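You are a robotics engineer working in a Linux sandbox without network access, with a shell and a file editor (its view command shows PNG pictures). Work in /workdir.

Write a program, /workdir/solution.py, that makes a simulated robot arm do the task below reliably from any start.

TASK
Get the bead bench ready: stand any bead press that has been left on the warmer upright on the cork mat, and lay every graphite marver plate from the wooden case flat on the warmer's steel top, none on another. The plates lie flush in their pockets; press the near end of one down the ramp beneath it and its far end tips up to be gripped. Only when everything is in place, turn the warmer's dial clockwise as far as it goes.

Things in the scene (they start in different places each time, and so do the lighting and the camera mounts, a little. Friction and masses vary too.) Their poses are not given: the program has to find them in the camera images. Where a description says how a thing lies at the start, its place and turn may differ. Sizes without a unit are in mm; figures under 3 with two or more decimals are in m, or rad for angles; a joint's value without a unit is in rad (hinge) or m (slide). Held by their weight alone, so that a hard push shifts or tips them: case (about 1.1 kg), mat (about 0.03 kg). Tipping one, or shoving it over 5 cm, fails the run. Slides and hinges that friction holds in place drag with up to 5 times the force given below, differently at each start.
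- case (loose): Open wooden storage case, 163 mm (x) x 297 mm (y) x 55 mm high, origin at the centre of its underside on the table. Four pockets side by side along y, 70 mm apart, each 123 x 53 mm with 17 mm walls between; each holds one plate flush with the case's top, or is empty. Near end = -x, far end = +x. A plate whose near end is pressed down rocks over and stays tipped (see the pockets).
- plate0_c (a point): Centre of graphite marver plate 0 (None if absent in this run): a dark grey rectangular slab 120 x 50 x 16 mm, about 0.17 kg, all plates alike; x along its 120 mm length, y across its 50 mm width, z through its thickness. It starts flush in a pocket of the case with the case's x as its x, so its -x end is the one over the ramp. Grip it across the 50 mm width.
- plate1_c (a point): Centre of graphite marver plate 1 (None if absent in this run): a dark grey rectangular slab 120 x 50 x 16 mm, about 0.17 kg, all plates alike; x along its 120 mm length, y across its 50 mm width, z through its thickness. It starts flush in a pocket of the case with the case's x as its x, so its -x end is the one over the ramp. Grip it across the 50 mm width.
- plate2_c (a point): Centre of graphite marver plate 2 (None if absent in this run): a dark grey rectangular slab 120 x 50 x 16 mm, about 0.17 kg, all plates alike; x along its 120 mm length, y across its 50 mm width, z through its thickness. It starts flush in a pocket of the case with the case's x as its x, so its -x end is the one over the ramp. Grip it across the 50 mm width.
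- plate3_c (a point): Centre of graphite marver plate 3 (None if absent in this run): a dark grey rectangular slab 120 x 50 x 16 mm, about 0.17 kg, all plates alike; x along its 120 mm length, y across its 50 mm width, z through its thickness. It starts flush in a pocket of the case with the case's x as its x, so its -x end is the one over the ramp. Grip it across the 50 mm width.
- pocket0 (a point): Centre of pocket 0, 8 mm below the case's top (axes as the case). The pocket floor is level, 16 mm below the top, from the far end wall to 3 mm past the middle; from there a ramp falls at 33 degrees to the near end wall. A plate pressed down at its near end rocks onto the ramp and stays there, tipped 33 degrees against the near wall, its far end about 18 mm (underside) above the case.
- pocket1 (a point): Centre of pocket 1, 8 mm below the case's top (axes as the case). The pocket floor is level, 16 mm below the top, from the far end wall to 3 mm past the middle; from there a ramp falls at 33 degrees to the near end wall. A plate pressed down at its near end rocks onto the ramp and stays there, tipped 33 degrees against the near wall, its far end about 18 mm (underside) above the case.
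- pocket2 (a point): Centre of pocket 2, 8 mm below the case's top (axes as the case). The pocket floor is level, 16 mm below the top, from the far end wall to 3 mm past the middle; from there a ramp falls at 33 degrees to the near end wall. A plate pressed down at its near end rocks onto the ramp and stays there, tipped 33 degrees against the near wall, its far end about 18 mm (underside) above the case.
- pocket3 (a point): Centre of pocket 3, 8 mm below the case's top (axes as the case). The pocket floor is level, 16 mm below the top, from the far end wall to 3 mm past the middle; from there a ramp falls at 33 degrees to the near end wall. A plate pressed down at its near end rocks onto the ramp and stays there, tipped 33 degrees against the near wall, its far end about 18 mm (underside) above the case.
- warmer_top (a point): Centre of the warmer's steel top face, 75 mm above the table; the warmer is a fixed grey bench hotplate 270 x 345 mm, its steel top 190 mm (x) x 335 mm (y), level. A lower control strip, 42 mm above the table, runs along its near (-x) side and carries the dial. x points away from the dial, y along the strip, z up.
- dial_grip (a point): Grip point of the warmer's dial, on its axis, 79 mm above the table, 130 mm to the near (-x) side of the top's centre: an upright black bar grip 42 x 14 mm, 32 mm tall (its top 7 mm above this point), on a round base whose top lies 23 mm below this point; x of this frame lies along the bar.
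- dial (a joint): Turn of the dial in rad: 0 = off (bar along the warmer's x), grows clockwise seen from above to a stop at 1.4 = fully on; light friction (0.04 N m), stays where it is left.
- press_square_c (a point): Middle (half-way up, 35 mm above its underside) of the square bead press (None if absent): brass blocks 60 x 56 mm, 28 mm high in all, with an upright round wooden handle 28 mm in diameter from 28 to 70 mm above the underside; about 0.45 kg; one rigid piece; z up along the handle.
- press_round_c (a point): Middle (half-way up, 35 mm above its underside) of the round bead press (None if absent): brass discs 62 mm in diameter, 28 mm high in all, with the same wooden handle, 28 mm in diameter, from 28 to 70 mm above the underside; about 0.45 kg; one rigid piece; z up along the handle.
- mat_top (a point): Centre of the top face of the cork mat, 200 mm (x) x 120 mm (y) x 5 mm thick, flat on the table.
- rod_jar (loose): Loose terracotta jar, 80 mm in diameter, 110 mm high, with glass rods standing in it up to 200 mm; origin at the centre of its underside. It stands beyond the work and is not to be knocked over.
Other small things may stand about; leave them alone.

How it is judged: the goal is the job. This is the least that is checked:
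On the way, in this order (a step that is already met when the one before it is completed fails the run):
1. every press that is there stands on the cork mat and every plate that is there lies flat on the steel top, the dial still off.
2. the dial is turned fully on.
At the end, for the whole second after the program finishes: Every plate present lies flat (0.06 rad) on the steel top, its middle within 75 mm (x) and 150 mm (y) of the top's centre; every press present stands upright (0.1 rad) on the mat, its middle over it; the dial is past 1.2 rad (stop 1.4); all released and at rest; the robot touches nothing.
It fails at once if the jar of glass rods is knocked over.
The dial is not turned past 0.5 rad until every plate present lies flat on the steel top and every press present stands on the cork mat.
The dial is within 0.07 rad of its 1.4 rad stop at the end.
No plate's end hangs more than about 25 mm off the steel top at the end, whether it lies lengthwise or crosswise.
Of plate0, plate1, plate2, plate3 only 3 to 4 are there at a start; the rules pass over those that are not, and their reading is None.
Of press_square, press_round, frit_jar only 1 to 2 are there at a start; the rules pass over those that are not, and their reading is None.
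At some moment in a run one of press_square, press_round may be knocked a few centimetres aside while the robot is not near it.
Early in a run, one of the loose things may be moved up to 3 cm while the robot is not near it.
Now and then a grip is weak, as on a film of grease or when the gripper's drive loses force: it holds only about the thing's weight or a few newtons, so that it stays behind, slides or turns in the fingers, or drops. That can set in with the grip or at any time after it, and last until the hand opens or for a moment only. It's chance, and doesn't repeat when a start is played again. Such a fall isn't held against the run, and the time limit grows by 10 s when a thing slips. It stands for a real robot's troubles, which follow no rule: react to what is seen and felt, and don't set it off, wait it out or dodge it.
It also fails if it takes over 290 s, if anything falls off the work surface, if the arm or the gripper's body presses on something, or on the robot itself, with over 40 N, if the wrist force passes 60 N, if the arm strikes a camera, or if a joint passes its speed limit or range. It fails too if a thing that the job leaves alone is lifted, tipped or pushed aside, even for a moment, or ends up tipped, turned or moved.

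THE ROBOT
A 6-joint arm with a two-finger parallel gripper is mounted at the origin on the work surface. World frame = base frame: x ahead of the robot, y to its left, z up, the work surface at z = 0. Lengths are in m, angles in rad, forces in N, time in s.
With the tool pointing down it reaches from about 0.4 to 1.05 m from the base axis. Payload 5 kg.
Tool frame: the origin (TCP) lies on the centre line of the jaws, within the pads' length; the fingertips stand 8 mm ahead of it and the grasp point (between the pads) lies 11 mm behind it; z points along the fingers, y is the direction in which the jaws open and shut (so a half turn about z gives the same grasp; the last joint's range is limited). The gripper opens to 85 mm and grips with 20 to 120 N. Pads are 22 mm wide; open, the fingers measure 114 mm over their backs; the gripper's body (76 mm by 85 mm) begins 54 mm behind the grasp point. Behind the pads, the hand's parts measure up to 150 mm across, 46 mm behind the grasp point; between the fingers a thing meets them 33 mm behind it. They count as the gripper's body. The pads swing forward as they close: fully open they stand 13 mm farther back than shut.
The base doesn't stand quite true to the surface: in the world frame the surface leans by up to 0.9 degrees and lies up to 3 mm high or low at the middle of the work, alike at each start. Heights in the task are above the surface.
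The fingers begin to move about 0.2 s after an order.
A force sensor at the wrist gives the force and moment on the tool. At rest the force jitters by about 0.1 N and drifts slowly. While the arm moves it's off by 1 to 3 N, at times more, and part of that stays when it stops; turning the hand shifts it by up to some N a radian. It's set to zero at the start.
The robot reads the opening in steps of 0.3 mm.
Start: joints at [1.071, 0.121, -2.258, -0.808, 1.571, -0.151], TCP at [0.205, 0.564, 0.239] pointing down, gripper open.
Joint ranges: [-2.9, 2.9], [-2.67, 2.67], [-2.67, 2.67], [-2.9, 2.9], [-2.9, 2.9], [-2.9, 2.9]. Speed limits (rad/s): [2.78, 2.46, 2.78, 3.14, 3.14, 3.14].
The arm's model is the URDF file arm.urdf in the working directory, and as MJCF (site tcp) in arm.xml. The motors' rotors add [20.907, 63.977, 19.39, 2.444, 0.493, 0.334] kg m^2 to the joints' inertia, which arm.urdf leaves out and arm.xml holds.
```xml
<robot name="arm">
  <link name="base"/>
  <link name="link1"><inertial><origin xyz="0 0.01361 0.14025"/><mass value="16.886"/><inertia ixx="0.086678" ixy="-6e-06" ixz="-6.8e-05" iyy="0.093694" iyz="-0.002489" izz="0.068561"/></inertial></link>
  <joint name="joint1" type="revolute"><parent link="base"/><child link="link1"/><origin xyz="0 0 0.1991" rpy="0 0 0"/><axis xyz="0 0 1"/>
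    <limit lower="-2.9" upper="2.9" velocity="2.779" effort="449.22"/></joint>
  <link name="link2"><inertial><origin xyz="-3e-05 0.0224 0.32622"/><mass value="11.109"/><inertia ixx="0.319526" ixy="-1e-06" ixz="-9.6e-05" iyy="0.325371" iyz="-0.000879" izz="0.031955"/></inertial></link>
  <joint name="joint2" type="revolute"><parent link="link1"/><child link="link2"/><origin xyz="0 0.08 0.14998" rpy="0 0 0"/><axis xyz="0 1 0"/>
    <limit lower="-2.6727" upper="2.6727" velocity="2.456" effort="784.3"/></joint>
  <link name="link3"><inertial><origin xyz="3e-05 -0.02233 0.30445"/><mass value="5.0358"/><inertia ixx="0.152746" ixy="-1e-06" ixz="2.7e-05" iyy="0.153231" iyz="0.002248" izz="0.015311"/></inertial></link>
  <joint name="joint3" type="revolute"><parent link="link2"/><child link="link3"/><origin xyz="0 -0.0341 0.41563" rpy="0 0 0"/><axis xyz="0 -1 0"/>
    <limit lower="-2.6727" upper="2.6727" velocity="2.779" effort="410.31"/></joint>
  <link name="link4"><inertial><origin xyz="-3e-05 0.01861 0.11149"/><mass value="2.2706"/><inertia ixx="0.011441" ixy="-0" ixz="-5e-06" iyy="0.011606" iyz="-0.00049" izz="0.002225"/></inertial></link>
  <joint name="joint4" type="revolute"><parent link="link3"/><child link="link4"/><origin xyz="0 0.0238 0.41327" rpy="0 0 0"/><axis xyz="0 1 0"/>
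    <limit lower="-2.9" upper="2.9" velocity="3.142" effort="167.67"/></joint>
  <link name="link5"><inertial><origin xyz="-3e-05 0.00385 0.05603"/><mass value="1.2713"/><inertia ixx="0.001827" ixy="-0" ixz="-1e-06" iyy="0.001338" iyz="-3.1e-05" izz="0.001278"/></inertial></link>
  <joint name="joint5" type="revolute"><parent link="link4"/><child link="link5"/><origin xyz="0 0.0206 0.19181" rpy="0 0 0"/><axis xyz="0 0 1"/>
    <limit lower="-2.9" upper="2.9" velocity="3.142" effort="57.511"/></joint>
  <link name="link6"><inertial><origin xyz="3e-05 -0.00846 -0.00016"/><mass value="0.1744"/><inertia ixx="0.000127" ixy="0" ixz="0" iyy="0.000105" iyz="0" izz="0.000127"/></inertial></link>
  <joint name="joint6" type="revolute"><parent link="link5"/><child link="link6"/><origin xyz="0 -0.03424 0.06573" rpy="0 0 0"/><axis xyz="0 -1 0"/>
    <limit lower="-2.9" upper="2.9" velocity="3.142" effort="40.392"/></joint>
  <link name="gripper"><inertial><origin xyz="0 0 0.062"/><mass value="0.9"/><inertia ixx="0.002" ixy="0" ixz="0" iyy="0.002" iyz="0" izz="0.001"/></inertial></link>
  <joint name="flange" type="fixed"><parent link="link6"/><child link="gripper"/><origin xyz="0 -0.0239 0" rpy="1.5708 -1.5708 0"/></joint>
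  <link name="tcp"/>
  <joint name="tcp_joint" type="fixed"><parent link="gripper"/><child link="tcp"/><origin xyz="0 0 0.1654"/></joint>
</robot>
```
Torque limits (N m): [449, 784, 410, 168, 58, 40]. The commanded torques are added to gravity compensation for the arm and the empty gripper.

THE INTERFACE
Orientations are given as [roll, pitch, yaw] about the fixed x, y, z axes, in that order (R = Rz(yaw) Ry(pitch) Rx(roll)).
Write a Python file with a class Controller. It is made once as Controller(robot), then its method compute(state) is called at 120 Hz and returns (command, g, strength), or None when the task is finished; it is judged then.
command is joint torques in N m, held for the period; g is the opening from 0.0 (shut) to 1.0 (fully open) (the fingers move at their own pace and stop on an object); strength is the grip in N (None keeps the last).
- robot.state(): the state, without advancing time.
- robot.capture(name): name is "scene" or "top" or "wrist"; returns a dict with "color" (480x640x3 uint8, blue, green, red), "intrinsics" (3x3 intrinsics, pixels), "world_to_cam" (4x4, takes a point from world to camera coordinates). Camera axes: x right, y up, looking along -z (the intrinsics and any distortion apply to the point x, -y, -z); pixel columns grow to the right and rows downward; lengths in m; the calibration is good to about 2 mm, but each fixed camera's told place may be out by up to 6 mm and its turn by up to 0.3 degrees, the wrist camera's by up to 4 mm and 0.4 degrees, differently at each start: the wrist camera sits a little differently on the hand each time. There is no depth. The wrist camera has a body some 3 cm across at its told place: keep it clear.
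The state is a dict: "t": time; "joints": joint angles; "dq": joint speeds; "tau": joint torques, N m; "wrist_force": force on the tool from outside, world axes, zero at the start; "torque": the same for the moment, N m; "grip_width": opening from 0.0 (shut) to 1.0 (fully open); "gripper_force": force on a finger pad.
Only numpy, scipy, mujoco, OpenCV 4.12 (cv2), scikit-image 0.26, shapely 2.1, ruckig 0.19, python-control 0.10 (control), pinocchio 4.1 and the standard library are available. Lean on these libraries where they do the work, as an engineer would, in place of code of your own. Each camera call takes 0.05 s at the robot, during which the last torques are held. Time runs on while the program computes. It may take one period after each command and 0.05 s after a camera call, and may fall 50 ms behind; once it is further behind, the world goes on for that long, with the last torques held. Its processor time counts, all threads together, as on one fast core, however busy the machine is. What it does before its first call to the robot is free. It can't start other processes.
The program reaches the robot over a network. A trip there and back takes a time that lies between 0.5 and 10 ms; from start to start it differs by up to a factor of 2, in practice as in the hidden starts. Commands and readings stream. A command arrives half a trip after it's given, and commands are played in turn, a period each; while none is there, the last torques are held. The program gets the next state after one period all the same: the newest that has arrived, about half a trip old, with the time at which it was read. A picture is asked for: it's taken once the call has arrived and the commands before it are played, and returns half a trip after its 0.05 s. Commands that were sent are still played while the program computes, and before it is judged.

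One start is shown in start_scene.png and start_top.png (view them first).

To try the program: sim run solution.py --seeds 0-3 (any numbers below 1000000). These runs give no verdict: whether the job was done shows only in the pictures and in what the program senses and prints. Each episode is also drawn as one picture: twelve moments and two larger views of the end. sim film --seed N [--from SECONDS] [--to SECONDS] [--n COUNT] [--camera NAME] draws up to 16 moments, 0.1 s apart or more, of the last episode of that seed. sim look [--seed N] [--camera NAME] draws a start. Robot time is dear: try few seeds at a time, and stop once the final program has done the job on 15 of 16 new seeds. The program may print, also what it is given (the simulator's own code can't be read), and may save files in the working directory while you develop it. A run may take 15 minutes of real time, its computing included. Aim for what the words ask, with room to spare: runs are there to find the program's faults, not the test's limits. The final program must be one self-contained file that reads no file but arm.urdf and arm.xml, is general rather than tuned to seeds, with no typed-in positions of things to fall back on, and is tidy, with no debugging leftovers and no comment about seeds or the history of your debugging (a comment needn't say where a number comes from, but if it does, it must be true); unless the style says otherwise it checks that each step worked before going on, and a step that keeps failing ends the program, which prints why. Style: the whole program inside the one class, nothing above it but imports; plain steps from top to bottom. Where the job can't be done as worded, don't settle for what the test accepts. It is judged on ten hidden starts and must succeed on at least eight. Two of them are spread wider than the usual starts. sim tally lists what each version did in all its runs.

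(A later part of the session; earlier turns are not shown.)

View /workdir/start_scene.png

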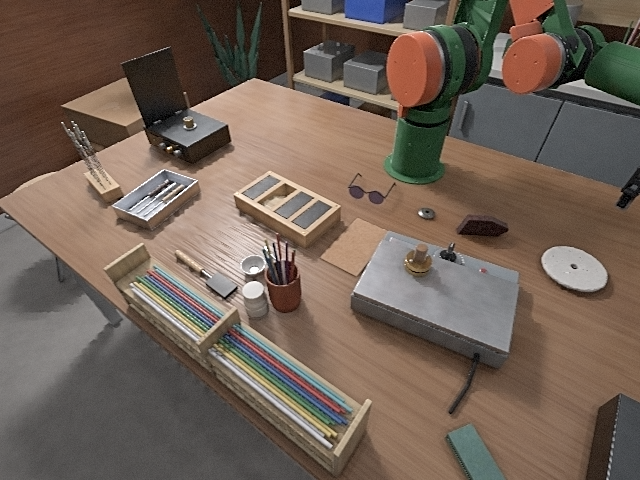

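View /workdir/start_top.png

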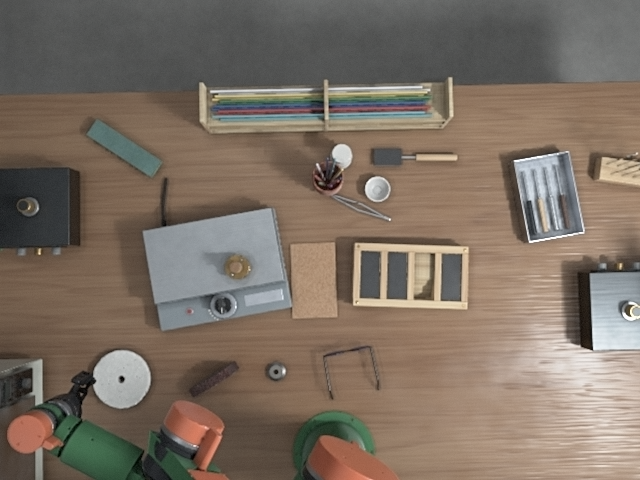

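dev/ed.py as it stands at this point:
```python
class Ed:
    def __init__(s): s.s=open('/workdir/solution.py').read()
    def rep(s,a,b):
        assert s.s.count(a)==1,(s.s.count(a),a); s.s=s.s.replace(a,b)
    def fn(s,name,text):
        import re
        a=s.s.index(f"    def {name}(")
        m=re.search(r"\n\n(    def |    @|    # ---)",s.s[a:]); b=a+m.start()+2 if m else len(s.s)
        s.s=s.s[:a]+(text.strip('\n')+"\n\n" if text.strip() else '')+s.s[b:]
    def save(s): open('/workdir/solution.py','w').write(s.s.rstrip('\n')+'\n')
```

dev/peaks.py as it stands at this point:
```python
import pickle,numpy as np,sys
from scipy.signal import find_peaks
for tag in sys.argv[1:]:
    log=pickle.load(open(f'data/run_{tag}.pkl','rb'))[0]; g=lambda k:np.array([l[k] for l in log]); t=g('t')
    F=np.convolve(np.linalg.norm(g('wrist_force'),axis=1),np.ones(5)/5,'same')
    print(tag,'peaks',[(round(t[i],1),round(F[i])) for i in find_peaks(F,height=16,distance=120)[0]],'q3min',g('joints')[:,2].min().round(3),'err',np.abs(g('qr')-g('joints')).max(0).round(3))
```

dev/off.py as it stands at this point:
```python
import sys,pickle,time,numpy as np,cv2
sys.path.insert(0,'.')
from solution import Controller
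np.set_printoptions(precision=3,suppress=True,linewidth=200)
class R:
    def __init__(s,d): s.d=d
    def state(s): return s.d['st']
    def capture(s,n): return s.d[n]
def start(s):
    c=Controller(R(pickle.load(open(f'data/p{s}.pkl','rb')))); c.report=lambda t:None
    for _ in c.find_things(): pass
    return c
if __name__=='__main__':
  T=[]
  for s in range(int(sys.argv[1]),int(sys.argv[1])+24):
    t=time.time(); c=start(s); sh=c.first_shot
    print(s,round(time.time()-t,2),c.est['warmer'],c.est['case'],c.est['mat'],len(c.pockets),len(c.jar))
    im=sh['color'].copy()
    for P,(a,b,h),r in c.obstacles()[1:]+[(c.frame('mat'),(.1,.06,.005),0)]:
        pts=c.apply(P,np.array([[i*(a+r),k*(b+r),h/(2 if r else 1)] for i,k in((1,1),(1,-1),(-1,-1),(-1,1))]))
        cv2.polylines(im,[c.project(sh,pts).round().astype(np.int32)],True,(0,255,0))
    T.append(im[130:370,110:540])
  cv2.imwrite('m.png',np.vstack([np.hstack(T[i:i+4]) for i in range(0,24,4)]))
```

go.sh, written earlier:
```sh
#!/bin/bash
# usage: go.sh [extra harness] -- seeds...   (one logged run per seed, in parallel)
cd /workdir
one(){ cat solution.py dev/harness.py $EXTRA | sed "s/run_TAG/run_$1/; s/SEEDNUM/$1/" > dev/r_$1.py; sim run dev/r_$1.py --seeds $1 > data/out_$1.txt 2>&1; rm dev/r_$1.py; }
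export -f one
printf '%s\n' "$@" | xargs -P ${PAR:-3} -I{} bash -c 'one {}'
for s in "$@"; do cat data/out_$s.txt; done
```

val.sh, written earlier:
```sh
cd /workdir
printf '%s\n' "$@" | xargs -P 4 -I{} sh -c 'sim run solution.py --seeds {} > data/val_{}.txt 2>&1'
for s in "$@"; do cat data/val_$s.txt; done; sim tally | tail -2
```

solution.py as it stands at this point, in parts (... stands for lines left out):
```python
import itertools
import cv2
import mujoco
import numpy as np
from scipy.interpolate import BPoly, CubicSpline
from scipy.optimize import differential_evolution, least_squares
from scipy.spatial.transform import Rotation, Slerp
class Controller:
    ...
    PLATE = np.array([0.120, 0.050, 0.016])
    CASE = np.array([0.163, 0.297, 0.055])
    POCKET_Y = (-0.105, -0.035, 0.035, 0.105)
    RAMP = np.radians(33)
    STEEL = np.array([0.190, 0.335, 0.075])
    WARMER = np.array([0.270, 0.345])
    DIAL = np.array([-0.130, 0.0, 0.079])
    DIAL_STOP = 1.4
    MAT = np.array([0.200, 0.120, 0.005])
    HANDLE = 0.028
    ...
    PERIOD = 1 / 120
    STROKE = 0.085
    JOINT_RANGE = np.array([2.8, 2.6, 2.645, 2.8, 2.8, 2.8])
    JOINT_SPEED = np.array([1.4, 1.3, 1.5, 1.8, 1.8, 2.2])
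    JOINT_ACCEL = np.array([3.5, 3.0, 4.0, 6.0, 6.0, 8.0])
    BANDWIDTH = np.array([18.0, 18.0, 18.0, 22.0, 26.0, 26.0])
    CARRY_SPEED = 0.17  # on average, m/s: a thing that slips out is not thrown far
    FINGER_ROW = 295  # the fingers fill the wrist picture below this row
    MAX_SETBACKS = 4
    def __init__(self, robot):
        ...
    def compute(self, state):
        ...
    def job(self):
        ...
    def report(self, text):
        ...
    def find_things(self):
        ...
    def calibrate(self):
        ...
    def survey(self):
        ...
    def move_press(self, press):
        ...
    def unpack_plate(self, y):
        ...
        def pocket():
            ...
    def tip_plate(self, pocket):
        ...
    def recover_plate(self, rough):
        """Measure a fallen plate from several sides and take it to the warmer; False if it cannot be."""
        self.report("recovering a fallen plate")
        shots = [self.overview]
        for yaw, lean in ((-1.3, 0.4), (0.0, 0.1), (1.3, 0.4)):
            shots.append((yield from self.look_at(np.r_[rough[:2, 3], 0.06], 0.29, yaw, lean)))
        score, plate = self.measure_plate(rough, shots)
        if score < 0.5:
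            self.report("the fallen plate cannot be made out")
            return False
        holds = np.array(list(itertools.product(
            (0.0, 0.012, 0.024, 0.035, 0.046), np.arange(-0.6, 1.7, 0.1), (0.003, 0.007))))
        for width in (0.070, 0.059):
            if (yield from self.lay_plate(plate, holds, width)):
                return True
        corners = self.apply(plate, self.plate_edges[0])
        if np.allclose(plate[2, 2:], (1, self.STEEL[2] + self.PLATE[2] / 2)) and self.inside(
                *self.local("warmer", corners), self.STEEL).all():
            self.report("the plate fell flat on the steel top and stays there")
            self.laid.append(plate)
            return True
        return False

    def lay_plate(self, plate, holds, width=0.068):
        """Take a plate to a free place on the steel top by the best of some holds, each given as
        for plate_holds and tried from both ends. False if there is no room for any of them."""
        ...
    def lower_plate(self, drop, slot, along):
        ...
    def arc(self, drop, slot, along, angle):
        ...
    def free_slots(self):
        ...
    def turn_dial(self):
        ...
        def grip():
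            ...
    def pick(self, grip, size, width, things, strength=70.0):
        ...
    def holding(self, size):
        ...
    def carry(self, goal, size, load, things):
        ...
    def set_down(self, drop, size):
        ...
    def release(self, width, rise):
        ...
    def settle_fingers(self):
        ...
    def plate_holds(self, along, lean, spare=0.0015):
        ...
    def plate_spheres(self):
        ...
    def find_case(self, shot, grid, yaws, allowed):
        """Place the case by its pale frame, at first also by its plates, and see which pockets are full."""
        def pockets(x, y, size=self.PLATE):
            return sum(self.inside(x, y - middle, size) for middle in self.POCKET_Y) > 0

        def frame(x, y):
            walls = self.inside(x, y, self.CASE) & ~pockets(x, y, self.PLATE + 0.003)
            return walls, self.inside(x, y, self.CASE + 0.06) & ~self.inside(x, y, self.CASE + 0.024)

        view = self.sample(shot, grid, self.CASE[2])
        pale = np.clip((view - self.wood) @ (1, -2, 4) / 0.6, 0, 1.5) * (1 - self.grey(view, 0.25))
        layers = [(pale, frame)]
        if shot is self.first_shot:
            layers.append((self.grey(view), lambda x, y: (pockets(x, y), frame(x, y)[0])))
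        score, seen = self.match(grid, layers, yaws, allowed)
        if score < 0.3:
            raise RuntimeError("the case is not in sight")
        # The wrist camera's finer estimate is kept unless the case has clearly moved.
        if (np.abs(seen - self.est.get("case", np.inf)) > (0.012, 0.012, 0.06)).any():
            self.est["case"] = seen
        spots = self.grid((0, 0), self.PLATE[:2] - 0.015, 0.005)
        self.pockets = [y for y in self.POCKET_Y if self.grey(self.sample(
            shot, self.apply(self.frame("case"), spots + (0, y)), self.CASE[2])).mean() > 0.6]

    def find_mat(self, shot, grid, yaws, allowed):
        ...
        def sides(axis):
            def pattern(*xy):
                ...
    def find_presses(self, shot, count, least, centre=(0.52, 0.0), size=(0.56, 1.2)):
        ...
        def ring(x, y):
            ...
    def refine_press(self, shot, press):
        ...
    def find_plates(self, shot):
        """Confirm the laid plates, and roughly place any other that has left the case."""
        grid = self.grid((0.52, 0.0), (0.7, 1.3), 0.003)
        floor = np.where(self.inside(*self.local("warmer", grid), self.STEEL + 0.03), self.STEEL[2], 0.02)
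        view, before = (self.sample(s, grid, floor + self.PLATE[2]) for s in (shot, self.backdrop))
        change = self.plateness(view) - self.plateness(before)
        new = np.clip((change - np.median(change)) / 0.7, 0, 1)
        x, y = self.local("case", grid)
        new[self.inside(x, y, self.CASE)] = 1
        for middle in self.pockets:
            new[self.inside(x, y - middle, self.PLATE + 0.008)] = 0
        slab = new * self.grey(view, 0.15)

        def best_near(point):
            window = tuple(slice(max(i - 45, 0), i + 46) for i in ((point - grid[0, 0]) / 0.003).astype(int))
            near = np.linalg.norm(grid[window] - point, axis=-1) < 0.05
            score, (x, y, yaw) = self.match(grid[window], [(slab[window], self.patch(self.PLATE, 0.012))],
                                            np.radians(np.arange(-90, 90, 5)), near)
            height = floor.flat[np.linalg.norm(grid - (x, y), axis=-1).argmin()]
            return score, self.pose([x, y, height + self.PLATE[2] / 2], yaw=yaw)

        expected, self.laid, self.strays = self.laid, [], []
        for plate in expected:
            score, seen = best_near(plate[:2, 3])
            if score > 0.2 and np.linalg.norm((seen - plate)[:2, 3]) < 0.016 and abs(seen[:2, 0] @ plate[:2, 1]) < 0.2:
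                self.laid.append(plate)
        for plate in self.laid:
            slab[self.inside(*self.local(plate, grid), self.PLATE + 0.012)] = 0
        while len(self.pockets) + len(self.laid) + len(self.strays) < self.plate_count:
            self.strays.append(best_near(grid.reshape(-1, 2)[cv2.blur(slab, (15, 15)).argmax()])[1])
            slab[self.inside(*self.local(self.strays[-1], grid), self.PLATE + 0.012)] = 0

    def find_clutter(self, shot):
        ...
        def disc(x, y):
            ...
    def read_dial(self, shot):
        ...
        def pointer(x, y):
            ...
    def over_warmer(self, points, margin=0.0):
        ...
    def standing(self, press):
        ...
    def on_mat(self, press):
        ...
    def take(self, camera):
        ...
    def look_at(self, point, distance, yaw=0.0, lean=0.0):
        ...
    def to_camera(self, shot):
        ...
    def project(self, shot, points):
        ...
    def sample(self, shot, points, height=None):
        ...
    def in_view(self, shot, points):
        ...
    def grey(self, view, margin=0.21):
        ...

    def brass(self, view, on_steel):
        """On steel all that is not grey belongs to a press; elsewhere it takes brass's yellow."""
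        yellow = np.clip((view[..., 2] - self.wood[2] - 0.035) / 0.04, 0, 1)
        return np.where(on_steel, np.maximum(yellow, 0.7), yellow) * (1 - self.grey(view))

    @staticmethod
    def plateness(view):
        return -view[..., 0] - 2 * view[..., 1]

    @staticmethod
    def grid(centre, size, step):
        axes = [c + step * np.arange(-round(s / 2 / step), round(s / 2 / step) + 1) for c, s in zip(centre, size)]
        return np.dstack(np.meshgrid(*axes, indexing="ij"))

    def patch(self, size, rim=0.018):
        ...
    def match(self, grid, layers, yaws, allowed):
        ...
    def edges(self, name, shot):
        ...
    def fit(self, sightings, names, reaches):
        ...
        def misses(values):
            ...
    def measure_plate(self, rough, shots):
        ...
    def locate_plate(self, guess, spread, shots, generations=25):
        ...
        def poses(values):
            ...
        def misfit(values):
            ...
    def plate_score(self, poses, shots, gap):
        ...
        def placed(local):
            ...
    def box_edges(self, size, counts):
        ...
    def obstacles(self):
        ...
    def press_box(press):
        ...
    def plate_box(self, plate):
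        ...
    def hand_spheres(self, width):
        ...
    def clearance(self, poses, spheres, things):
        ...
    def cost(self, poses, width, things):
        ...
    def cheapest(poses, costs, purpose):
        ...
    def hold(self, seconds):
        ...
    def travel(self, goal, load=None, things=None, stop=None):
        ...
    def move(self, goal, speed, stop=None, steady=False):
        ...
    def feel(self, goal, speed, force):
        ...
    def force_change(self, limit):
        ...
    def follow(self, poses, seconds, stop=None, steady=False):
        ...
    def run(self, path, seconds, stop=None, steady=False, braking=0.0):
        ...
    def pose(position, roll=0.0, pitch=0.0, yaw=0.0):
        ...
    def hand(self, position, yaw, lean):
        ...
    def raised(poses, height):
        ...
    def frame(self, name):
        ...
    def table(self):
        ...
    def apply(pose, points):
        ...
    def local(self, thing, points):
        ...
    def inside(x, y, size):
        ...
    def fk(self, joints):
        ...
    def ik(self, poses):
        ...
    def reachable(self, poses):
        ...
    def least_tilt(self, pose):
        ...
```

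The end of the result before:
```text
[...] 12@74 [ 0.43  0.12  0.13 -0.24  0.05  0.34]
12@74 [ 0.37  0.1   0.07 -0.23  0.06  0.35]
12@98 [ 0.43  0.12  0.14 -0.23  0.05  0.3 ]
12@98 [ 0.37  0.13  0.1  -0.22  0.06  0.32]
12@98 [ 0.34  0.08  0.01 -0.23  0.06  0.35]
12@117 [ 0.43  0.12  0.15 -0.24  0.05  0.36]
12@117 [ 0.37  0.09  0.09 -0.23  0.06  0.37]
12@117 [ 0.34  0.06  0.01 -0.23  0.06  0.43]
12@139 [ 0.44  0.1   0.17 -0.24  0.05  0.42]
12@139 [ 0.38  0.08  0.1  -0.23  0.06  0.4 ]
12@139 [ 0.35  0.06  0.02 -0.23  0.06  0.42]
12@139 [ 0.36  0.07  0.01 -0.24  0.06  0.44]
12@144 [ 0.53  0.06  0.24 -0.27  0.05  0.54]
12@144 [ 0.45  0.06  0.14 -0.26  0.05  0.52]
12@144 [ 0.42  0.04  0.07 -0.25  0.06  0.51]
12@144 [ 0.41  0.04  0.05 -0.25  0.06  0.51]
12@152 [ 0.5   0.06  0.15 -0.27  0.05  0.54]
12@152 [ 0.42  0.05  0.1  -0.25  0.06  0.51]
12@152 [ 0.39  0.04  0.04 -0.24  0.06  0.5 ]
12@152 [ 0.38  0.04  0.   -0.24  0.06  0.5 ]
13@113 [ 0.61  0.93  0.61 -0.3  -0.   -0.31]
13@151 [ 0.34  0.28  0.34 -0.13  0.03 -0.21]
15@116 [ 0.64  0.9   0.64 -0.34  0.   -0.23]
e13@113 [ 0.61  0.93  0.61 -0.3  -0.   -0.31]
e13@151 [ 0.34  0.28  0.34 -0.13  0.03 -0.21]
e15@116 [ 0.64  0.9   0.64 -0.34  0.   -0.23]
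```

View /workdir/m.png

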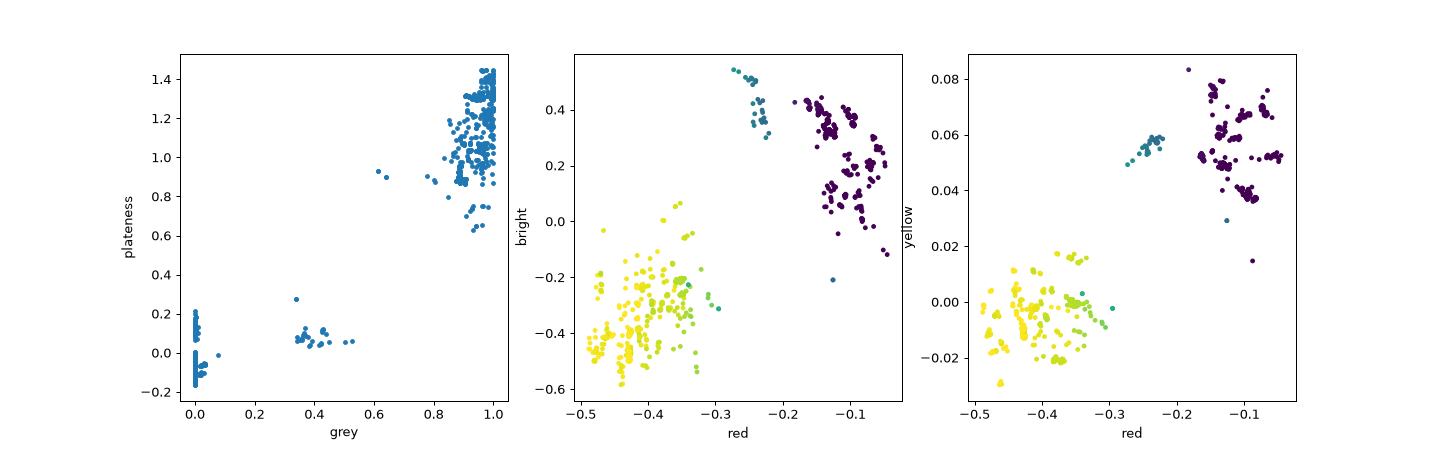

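```bash
cd /workdir && python - <<'EOF'
import sys; sys.path.insert(0,'dev')
from ed import Ed
e=Ed()
e.rep('''        self.pockets = [y for y in self.POCKET_Y if self.grey(self.sample(
            shot, self.apply(self.frame("case"), spots + (0, y)), self.CASE[2])).mean() > 0.6]
''','''        self.pockets = [y for y in self.POCKET_Y if np.median(self.plateness(
            self.sample(shot, self.apply(self.frame("case"), spots + (0, y)), self.CASE[2]) - self.wood)) > 0.42]
''')
e.rep('''        new[self.inside(x, y, self.CASE)] = 1
''','''        new = np.where(self.inside(x, y, self.CASE), np.clip(self.plateness(view - self.wood) / 0.7, 0, 1), new)
''')
e.rep('''    def plateness(view):
''','''    def plateness(view):
        """Higher for darker and less red colours, as graphite's is."""
''')
e.save()
EOF
python dev/col2.py | head -50 | awk '{print $0}' | grep -c "(4, 4)\|(3, 3)"; dev/go.sh 37 35 106 20; python dev/peaks.py 37 35 106 20; sim tally | tail -5
```

```text
50
seed 37: ran (143.23 s, 5.97 s of it while the program computed)
  peaks (forces smoothed over 0.04 s; joint_speed as a share of its limit): {'wrist_N': 15.09, 'joint_speed': 0.7}
  printed:
    0.2 s: 4 plates and 1 presses
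    9.8 s: calib None {'wrist': [-0.5, -0.1, -1.1, 1.8, -1.3, -1.5], 'table': [3.2, -1.8, 6.6]}
    13.8 s: survey pockets [-0.105, -0.035, 0.035, 0.105] presses [[28.0, -265.0]] laid 0 strays []
    30.5 s: stood a press on the mat
    34.5 s: survey pockets [-0.105, -0.035, 0.035, 0.105] presses [[1.0, -2.0]] laid 0 strays []
    54.2 s: laid a plate on the steel top
    59.2 s: survey pockets [-0.035, 0.035, 0.105] presses [[1.0, -2.0]] laid 1 strays []
    79.6 s: laid a plate on the steel top
    83.3 s: survey pockets [0.035, 0.105] presses [[1.0, -2.0]] laid 1 strays [[568.0, -186.0]]
    83.3 s: recovering a fallen plate
    108.2 s: laid a plate on the steel top
    112.4 s: survey pockets [0.035, 0.105] presses [[1.0, -2.0]] laid 1 strays [[568.0, -186.0]]
    112.4 s: recovering a fallen plate
    137.3 s: laid a plate on the steel top
    141.6 s: survey pockets [0.035, 0.105] presses [[1.0, -2.0]] laid 1 strays [[568.0, -186.0]]
    Stopped at 142 s: the same step has failed 3 times running
seed 37 drawn, picture: /workdir/pics/film_85_37.png
1 run
seed 35: ran (152.36 s, 3.31 s of it while the program computed)
  peaks (forces smoothed over 0.04 s; joint_speed as a share of its limit): {'wrist_N': 9.67, 'joint_speed': 0.7}
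  printed:
    0.2 s: 4 plates and 1 presses
    13.2 s: calib None {'wrist': [0.9, -1.1, -2.0, -1.7, 1.0, 3.0], 'table': [3.8, -3.9, 8.0]}
    15.4 s: survey pockets [-0.105, -0.035, 0.035, 0.105] presses [[35.0, 326.0]] laid 0 strays []
    27.9 s: stood a press on the mat
    31.9 s: survey pockets [-0.105, -0.035, 0.035, 0.105] presses [[-0.0, -3.0]] laid 0 strays []
    55.4 s: laid a plate on the steel top
    57.8 s: survey pockets [-0.035, 0.035, 0.105] presses [[-0.0, -3.0]] laid 1 strays []
    80.3 s: laid a plate on the steel top
    83.8 s: survey pockets [0.035, 0.105] presses [[-0.0, -3.0]] laid 2 strays []
    106.6 s: laid a plate on the steel top
    108.8 s: survey pockets [0.105] presses [[-0.0, -3.0]] laid 3 strays []
    132.4 s: laid a plate on the steel top
    136.1 s: survey pockets [] presses [[-0.0, -3.0]] laid 4 strays []
    148.8 s: turned the dial to 1.40 rad, against its stop
    150.7 s: survey pockets [] presses [[-0.0, -3.0]] laid 4 strays []
    The bench is ready after 151 s.
seed 35 drawn, picture: /workdir/pics/film_83_35.png
1 run
seed 106: ran (168.37 s, 3.95 s of it while the program computed)
  peaks (forces smoothed over 0.04 s; joint_speed as a share of its limit): {'wrist_N': 12.86, 'joint_speed': 0.7}
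  printed:
    0.2 s: 4 plates and 1 presses
    9.5 s: calib None {'wrist': [0.6, 0.7, 2.6, -0.9, 0.7, 0.7], 'table': [3.9, -0.9, 7.6]}
    13.6 s: survey pockets [-0.105, -0.035, 0.035, 0.105] presses [[-24.0, -256.0]] laid 0 strays []
    27.7 s: stood a press on the mat
    31.3 s: survey pockets [-0.105, -0.035, 0.035, 0.105] presses [[3.0, -1.0]] laid 0 strays []
    51.7 s: laid a plate on the steel top
    56.8 s: survey pockets [-0.035, 0.035, 0.105] presses [[-9.0, -37.0]] laid 1 strays []
    62.5 s: survey pockets [-0.035, 0.035, 0.105] presses [[-9.0, -37.0]] laid 1 strays []
    83.3 s: laid a plate on the steel top
    87.1 s: survey pockets [0.035, 0.105] presses [[-6.0, -37.0]] laid 2 strays []
    108.0 s: laid a plate on the steel top
    113.0 s: survey pockets [0.105] presses [[-9.0, -37.0]] laid 3 strays []
    124.6 s: the plate slipped out
    127.0 s: survey pockets [0.105] presses [[-9.0, -37.0]] laid 3 strays []
    143.2 s: laid a plate on the steel top
    147.1 s: survey pockets [] presses [[-9.0, -37.0]] laid 4 strays []
    162.4 s: turned the dial to 1.40 rad, against its stop
    166.7 s: survey pockets [] presses [[-6.0, -37.0]] laid 4 strays []
    The bench is ready after 167 s.
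seed 106 drawn, picture: /workdir/pics/film_84_106.png
1 run
seed 20: ran (129.71 s, 3.03 s of it while the program computed)
  peaks (forces smoothed over 0.04 s; joint_speed as a share of its limit): {'wrist_N': 12.79, 'joint_speed': 0.7}
  printed:
    0.2 s: 3 plates and 1 presses
    9.8 s: calib None {'wrist': [0.5, 0.3, 2.3, -3.3, 1.1, 0.6], 'table': [3.2, -0.4, 6.8]}
    14.0 s: survey pockets [-0.035, 0.035, 0.105] presses [[33.0, -383.0]] laid 0 strays []
    29.3 s: stood a press on the mat
    33.3 s: survey pockets [-0.035, 0.035, 0.105] presses [[9.0, 4.0]] laid 0 strays []
    53.2 s: laid a plate on the steel top
    58.3 s: survey pockets [0.035, 0.105] presses [[9.0, 4.0]] laid 1 strays []
    79.0 s: laid a plate on the steel top
    82.9 s: survey pockets [0.105] presses [[9.0, 4.0]] laid 2 strays []
    103.7 s: laid a plate on the steel top
    108.5 s: survey pockets [] presses [[9.0, 1.0]] laid 3 strays []
    123.6 s: turned the dial to 1.40 rad, against its stop
    128.1 s: survey pockets [] presses [[9.0, 4.0]] laid 3 strays []
    The bench is ready after 128 s.
seed 20 drawn, picture: /workdir/pics/film_86_20.png
1 run
37 peaks [(np.float64(22.5), 17), (np.float64(98.1), 22), (np.float64(127.2), 22)] q3min -2.617 err [0.001 0.002 0.002 0.002 0.004 0.004]
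35 peaks [] q3min -2.643 err [0.002 0.002 0.002 0.003 0.004 0.004]
106 peaks [(np.float64(155.6), 18)] q3min -2.631 err [0.001 0.002 0.006 0.003 0.004 0.007]
20 peaks [] q3min -2.637 err [0.001 0.001 0.002 0.002 0.004 0.007]
version 27, dev/r_37.py: 1 runs, on seeds 37; peak wrist force 15 N, highest fall 0 mm, largest shift of a thing to be left alone 0 mm
version 28, dev/r_35.py: 1 runs, on seeds 35; peak wrist force 10 N, highest fall 0 mm, largest shift of a thing to be left alone 2 mm
version 29, dev/r_106.py: 1 runs, on seeds 106; peak wrist force 13 N, highest fall 0 mm, largest shift of a thing to be left alone 0 mm
version 30, dev/r_20.py: 1 runs, on seeds 20; peak wrist force 13 N, highest fall 0 mm, largest shift of a thing to be left alone 0 mm
The program as it stands hasn't run.
```

```bash
cd /workdir && cat > dev/pl.py <<'EOF'
import sys,pickle,numpy as np,cv2
sys.path.insert(0,'.'); sys.path.insert(0,'dev')
from off import *
def shot(c,s):
    c.robot.d['top']={k:s[k] for k in('color','intrinsics','world_to_cam')}; g=c.take('top')
    try:
        while 1: next(g)
    except StopIteration as e: return e.value
if __name__=='__main__':
    c=start(37); S=[s for s in pickle.load(open('data/run_37.pkl','rb'))[1] if s['camera']=='top']
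    c.est=S[-1]['est']; g=c.grid(c.est['warmer'][:2],(.3,.45),.001); o=[]
    for s in (S[2],S[4]):
        sh=shot(c,s); v=c.sample(sh,g,.091); im=cv2.remap(sh['color'],c.project(sh,np.dstack([g,g[...,0]*0+.091])).astype(np.float32),None,1)
        o.append(np.hstack([im]+[cv2.cvtColor(np.clip(a*255,0,255).astype(np.uint8),8) for a in ((v[...,0]-3.5)/2,v[...,1]*2+.5,c.plateness(v-c.wood)/2)]))
    cv2.imwrite('m.png',np.vstack(o)); print(c.wood)
EOF
python dev/pl.py
```

View /workdir/m.png

```text
[4.852 0.437 0.034]
```

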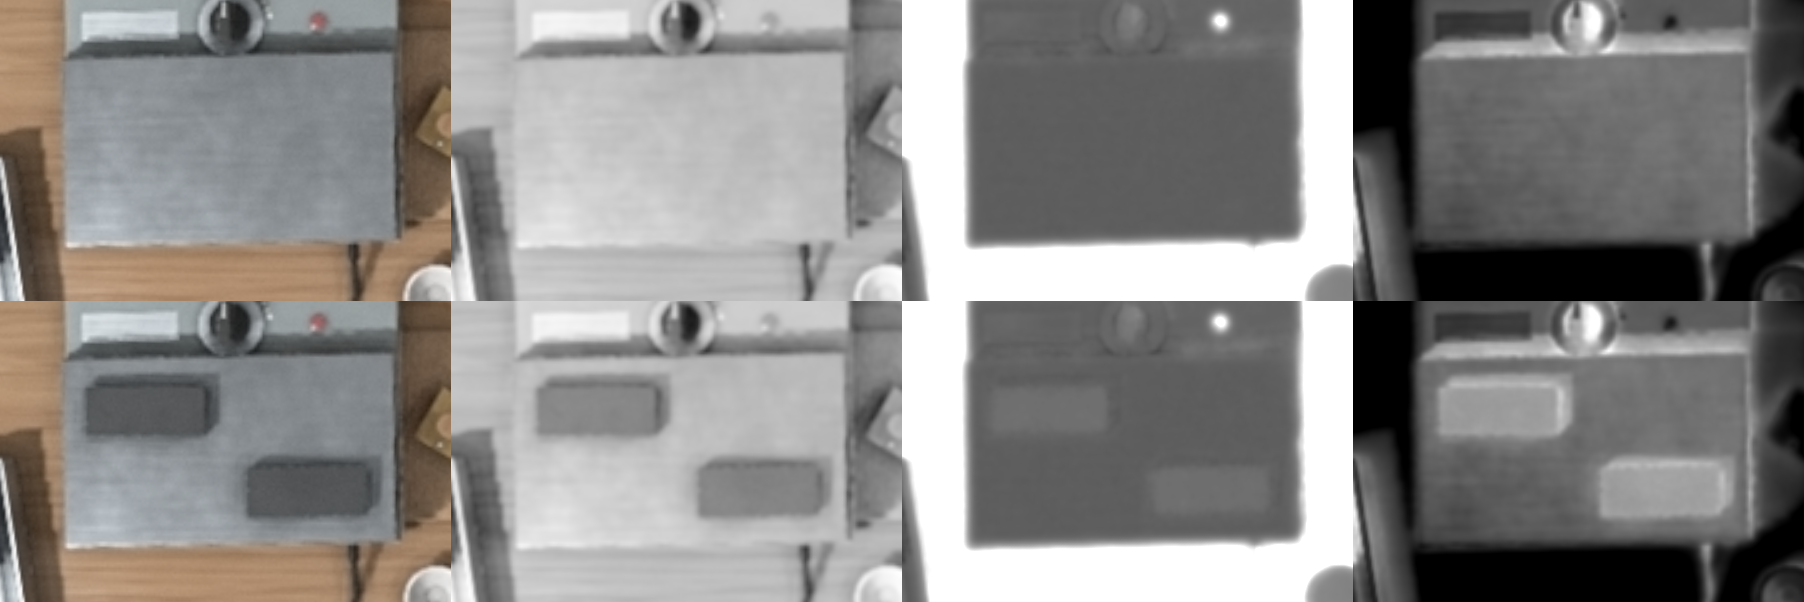

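```bash
cd /workdir && cat > dev/pl2.py <<'EOF'
import sys; sys.path.insert(0,'dev')
from pl import *
for f in sys.argv[1:]:
    c=start(int(f.strip('de'))); S=[s for s in pickle.load(open(f'data/run_{f}.pkl','rb'))[1] if s['camera']=='top'][1:]
    sc=[]; m=c.match
    def rec(*a):
        r=m(*a); sc.append(r); return r
    c.match=rec
    for s in S:
        sh=shot(c,s); c.est={k:v.copy() for k,v in s['est'].items()}; c.pockets=list(s['pockets'])
        x,y,yaw=c.est['case']; g=c.grid((x,y),(.5,.5),.003)
        c.find_case(sh,g,yaw+np.radians(np.arange(-12,13,2)),np.linalg.norm(g-(x,y),axis=-1)<.045)
        if len(c.pockets)==c.plate_count: c.backdrop=sh
        c.laid=list(s['laid']); sc.clear(); c.find_plates(sh)
        if sc: print(f,round(s['t']),len(c.pockets),len(c.laid),[p[:2,3].round(3) for p in c.strays],[(round(float(r[0]),2),*((r[1][:2]-p[:2,3])*1e3).round().tolist(),round(float(np.sin(r[1][2]-np.arctan2(p[1,0],p[0,0]))),2)) for r,p in zip(sc,s['laid'])])
EOF
python dev/pl2.py 37 35 20
```

```text
37 59 3 1 [] [(0.33, -9.0, 12.0, -0.02)]
37 83 2 1 [array([ 0.568, -0.186])] [(0.33, -9.0, 12.0, -0.02), (0.32, -6.0, 21.0, 0.02)]
37 112 2 1 [array([ 0.568, -0.186])] [(0.33, -9.0, 12.0, -0.02), (0.32, -6.0, 21.0, 0.02)]
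37 142 2 1 [array([ 0.568, -0.186])] [(0.33, -9.0, 12.0, -0.02), (0.32, -6.0, 21.0, 0.02)]
35 58 3 1 [] [(0.35, -1.0, 1.0, -0.04)]
35 84 2 2 [] [(0.35, -1.0, 1.0, -0.04), (0.36, -2.0, -2.0, 0.04)]
35 109 1 3 [] [(0.36, -1.0, 1.0, -0.04), (0.36, -2.0, -2.0, 0.04), (0.35, -2.0, 1.0, 0.05)]
35 136 0 4 [] [(0.36, -1.0, 1.0, -0.04), (0.37, -2.0, -2.0, 0.04), (0.35, 1.0, 1.0, 0.05), (0.37, -2.0, -1.0, 0.04)]
35 142 0 4 [] [(0.35, -1.0, 1.0, -0.04), (0.37, -2.0, -2.0, 0.04), (0.32, 1.0, 4.0, 0.05), (0.35, 1.0, -1.0, 0.04)]
35 151 0 4 [] [(0.36, -1.0, 1.0, -0.04), (0.37, -2.0, -2.0, 0.04), (0.35, -2.0, 1.0, 0.05), (0.37, 1.0, -1.0, 0.04)]
20 58 2 1 [] [(0.57, -2.0, 2.0, -0.02)]
20 83 1 2 [] [(0.57, -2.0, 2.0, -0.02), (0.51, -1.0, 7.0, 0.02)]
20 109 0 3 [] [(0.59, -2.0, 2.0, -0.02), (0.51, -1.0, 7.0, 0.02), (0.57, -2.0, 2.0, -0.02)]
20 117 0 3 [] [(0.57, -2.0, 2.0, -0.02), (0.51, -1.0, 7.0, 0.02), (0.56, -2.0, 2.0, -0.02)]
20 128 0 3 [] [(0.59, -2.0, 2.0, -0.02), (0.51, -1.0, 7.0, 0.02), (0.57, -2.0, 2.0, -0.02)]
```

```bash
cd /workdir && R="37 35 20 106 3 4 33 41 44 e13 e15 12"; python dev/pl2.py $R > /tmp/a.txt; python - <<'EOF'
import sys; sys.path.insert(0,'dev')
from ed import Ed
e=Ed()
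e.rep('''        floor = np.where(self.inside(*self.local("warmer", grid), self.STEEL + 0.03), self.STEEL[2], 0.02)
        view, before = (self.sample(s, grid, floor + self.PLATE[2]) for s in (shot, self.backdrop))
        change = self.plateness(view) - self.plateness(before)
''','''        high = self.inside(*self.local("warmer", grid), self.STEEL + 0.03)
        floor = np.where(high, self.STEEL[2], 0.02)
        view, before = (self.sample(s, grid, floor + self.PLATE[2]) for s in (shot, self.backdrop))
        # On steel, which is as grey as a plate, only the darkness tells.
        change = np.where(self.grey(before) > 0.5, (before - view)[..., 0], self.plateness(view - before))
''')
e.rep('''        high = self.inside(*self.local("warmer", grid), self.STEEL + 0.03)
        floor = np.where(high, self.STEEL[2], 0.02)
''','''        floor = np.where(self.inside(*self.local("warmer", grid), self.STEEL + 0.03), self.STEEL[2], 0.02)
''')
e.save()
EOF
python dev/pl2.py $R > /tmp/b.txt; for r in $R; do grep "^$r " /tmp/a.txt | tail -1; grep "^$r " /tmp/b.txt | tail -1; echo; done; diff <(cut -d'[' -f1-3 /tmp/a.txt | sed 's/\[(.*//') <(cut -d'[' -f1-3 /tmp/b.txt| sed 's/\[(.*//')
```

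```text
37 142 2 1 [array([ 0.568, -0.186])] [(0.33, -9.0, 12.0, -0.02), (0.32, -6.0, 21.0, 0.02)]
37 142 2 2 [] [(0.37, -6.0, 6.0, -0.02), (0.37, -6.0, 9.0, 0.02)]

35 151 0 4 [] [(0.36, -1.0, 1.0, -0.04), (0.37, -2.0, -2.0, 0.04), (0.35, -2.0, 1.0, 0.05), (0.37, 1.0, -1.0, 0.04)]
35 151 0 4 [] [(0.46, -1.0, 1.0, -0.04), (0.48, -2.0, -2.0, 0.04), (0.42, -2.0, 1.0, 0.05), (0.44, 1.0, -1.0, 0.04)]

20 128 0 3 [] [(0.59, -2.0, 2.0, -0.02), (0.51, -1.0, 7.0, 0.02), (0.57, -2.0, 2.0, -0.02)]
20 128 0 3 [] [(0.62, -2.0, 2.0, -0.02), (0.61, -1.0, 7.0, 0.02), (0.62, -2.0, 2.0, -0.02)]

106 167 0 4 [] [(0.7, 3.0, 7.0, 0.05), (0.67, 2.0, 4.0, -0.04), (0.63, 3.0, 5.0, 0.05), (0.69, 2.0, 6.0, -0.05)]
106 167 0 4 [] [(0.73, 3.0, 7.0, 0.05), (0.69, 2.0, 4.0, -0.04), (0.67, 3.0, 5.0, 0.05), (0.7, 2.0, 6.0, -0.05)]

3 139 0 4 [] [(0.61, -0.0, 3.0, -0.01), (0.62, -2.0, -4.0, 0.01), (0.6, -2.0, 1.0, -0.01), (0.6, -0.0, 3.0, -0.01)]
3 139 0 4 [] [(0.61, -0.0, 3.0, -0.01), (0.62, -2.0, -4.0, 0.01), (0.59, -2.0, 1.0, -0.01), (0.59, -0.0, 3.0, -0.01)]

4 152 0 4 [] [(0.58, 0.0, 1.0, 0.04), (0.59, -1.0, -1.0, 0.04), (0.57, -2.0, 0.0, -0.04), (0.59, -0.0, 1.0, 0.04)]
4 152 0 4 [] [(0.62, 0.0, 1.0, 0.04), (0.64, -1.0, -1.0, 0.04), (0.62, -2.0, 0.0, -0.04), (0.64, -0.0, 1.0, 0.04)]

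33 153 0 3 [] [(0.63, -4.0, 0.0, -0.02), (0.61, -2.0, 5.0, 0.02), (0.65, -2.0, 1.0, -0.02)]
33 153 0 3 [] [(0.65, -4.0, 0.0, -0.02), (0.62, -2.0, 5.0, 0.02), (0.68, -2.0, 1.0, -0.02)]

41 115 0 3 [] [(0.67, 0.0, 0.0, 0.04), (0.62, -1.0, -0.0, -0.04), (0.65, -2.0, -1.0, 0.04)]
41 115 0 3 [] [(0.68, 0.0, 0.0, 0.04), (0.66, -1.0, -0.0, -0.04), (0.67, -2.0, -1.0, 0.04)]

44 185 0 4 [] [(0.68, -2.0, -1.0, 0.03), (0.68, -0.0, 4.0, -0.03), (0.68, 0.0, -1.0, 0.03), (0.68, -1.0, 5.0, -0.03)]
44 185 0 4 [] [(0.7, -2.0, -1.0, 0.03), (0.68, -0.0, 4.0, -0.03), (0.7, 0.0, -1.0, 0.03), (0.68, -1.0, 5.0, -0.03)]

e13 190 0 3 [] [(0.58, -1.0, 3.0, -0.07), (0.62, 1.0, 1.0, 0.07), (0.63, 1.0, -2.0, -0.02)]
e13 190 0 3 [] [(0.62, -1.0, 3.0, -0.07), (0.65, 1.0, 1.0, 0.07), (0.65, 1.0, -2.0, -0.02)]

e15 209 0 3 [] [(0.56, 2.0, 1.0, 0.1), (0.56, -1.0, -2.0, 0.01), (0.55, 2.0, -1.0, -0.01)]
e15 209 0 3 [] [(0.63, 2.0, -2.0, -0.01), (0.6, -1.0, -2.0, 0.01), (0.6, 2.0, -1.0, -0.01)]

12 152 0 3 [] [(0.62, 3.0, 3.0, -0.0), (0.6, 0.0, 2.0, 0.0), (0.62, -0.0, 3.0, -0.0)]
12 152 0 3 [] [(0.62, 3.0, 3.0, -0.0), (0.61, 0.0, 2.0, 0.0), (0.62, -0.0, 3.0, -0.0)]

2,4c2,4
< 37 83 2 1 [array([ 0.568, -0.186])] 
< 37 112 2 1 [array([ 0.568, -0.186])] 
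< 37 142 2 1 [array([ 0.568, -0.186])] 
---
> 37 83 2 2 [] 
> 37 112 2 2 [] 
> 37 142 2 2 [] 
65,66c65,66
< e15 162 0 2 [array([0.562, 0.285])] 
< e15 171 0 2 [array([0.562, 0.285])] 
---
> e15 162 0 2 [array([0.565, 0.285])] 
> e15 171 0 2 [array([0.565, 0.285])]
```

```bash
cd /workdir && python - <<'EOF'
import sys; sys.path.insert(0,'dev')
from ed import Ed
e=Ed()
e.rep("if score > 0.2 and np.linalg.norm((seen - plate)[:2, 3]) < 0.016 and","if score > 0.15 and np.linalg.norm((seen - plate)[:2, 3]) < 0.02 and")
e.rep('''            return False
        holds = np.array(list''','''            return False
        if (np.abs(self.free_slots() - plate) < (0.1, 0.1, 0.01, 0.01)).all(axis=(1, 2)).any():
            self.report("the plate lies in its place after all")
            self.laid.append(rough)  # as the top camera sees it, so that it is not doubted again
            return True
        holds = np.array(list''')
e.rep('self.report("recovering a fallen plate")','self.report("a plate seems out of place; taking a closer look")')
e.save()
EOF
awk 'length>120' solution.py; cat > dev/t2.py <<'EOF'
import sys; sys.path.insert(0,'dev')
from pl import *
c=start(37); S=pickle.load(open('data/run_37.pkl','rb'))[1]
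i=[k for k,s in enumerate(S) if s['camera']=='top' and 80<s['t']<85][0]
def sh(s):
    d=shot(c,s); d['camera']=s['camera']; return d
c.est=S[i]['est']; c.laid=S[i+1]['laid']; c.presses=S[i]['presses']; c.overview=sh(S[i]); c.report=print
it=iter(S[i+1:i+4])
def look(*a):
    return sh(next(it)); yield
c.look_at=look
try: next(c.recover_plate(c.pose([.568,-.186,.083],yaw=c.est['warmer'][2]+np.pi/2))); print('moving')
except StopIteration as e: print(e.value,len(c.laid))
EOF
python dev/t2.py; bash dev/val.sh 108 109 110 111
```

```text
a plate seems out of place; taking a closer look
the plate lies in its place after all
True 2
seed 108: ran (154.88 s, 3.27 s of it while the program computed)
  peaks (forces smoothed over 0.04 s; joint_speed as a share of its limit): {'wrist_N': 9.67, 'joint_speed': 0.7}
  printed:
    0.2 s: 4 plates and 1 presses
    26.7 s: stood a press on the mat
    54.2 s: laid a plate on the steel top
    85.5 s: laid a plate on the steel top
    111.4 s: laid a plate on the steel top
    135.2 s: laid a plate on the steel top
    151.3 s: turned the dial to 1.40 rad, against its stop
    The bench is ready after 153 s.
seed 108 drawn, picture: /workdir/pics/film_87_108.png
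1 run
seed 109: ran (127.27 s, 2.89 s of it while the program computed)
  peaks (forces smoothed over 0.04 s; joint_speed as a share of its limit): {'wrist_N': 11.73, 'joint_speed': 0.7}
  printed:
    0.2 s: 3 plates and 1 presses
    28.8 s: stood a press on the mat
    52.4 s: laid a plate on the steel top
    77.4 s: laid a plate on the steel top
    101.5 s: laid a plate on the steel top
    121.4 s: turned the dial to 1.40 rad, against its stop
    The bench is ready after 126 s.
seed 109 drawn, picture: /workdir/pics/film_90_109.png
1 run
seed 110: ran (165.67 s, 3.37 s of it while the program computed)
  peaks (forces smoothed over 0.04 s; joint_speed as a share of its limit): {'wrist_N': 17.76, 'joint_speed': 0.7}
  printed:
    0.2 s: 4 plates and 1 presses
    27.8 s: stood a press on the mat
    44.3 s: the plate slipped out
    68.3 s: laid a plate on the steel top
    91.6 s: laid a plate on the steel top
    115.4 s: laid a plate on the steel top
    139.7 s: laid a plate on the steel top
    159.7 s: turned the dial to 1.40 rad, against its stop
    The bench is ready after 164 s.
seed 110 drawn, picture: /workdir/pics/film_88_110.png
1 run
seed 111: ran (137.34 s, 2.92 s of it while the program computed)
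  peaks (forces smoothed over 0.04 s; joint_speed as a share of its limit): {'wrist_N': 15.28, 'joint_speed': 0.7}
  printed:
    0.2 s: 4 plates and 0 presses
    35.5 s: laid a plate on the steel top
    62.0 s: laid a plate on the steel top
    86.1 s: laid a plate on the steel top
    112.4 s: laid a plate on the steel top
    131.5 s: turned the dial to 1.40 rad, against its stop
    The bench is ready after 136 s.
seed 111 drawn, picture: /workdir/pics/film_89_111.png
1 run
version 30, dev/r_20.py: 1 runs, on seeds 20; peak wrist force 13 N, highest fall 0 mm, largest shift of a thing to be left alone 0 mm
version 31, solution.py as it stands: 4 runs, on seeds 108-111; peak wrist force 18 N, highest fall 2 mm, largest shift of a thing to be left alone 0 mm
```

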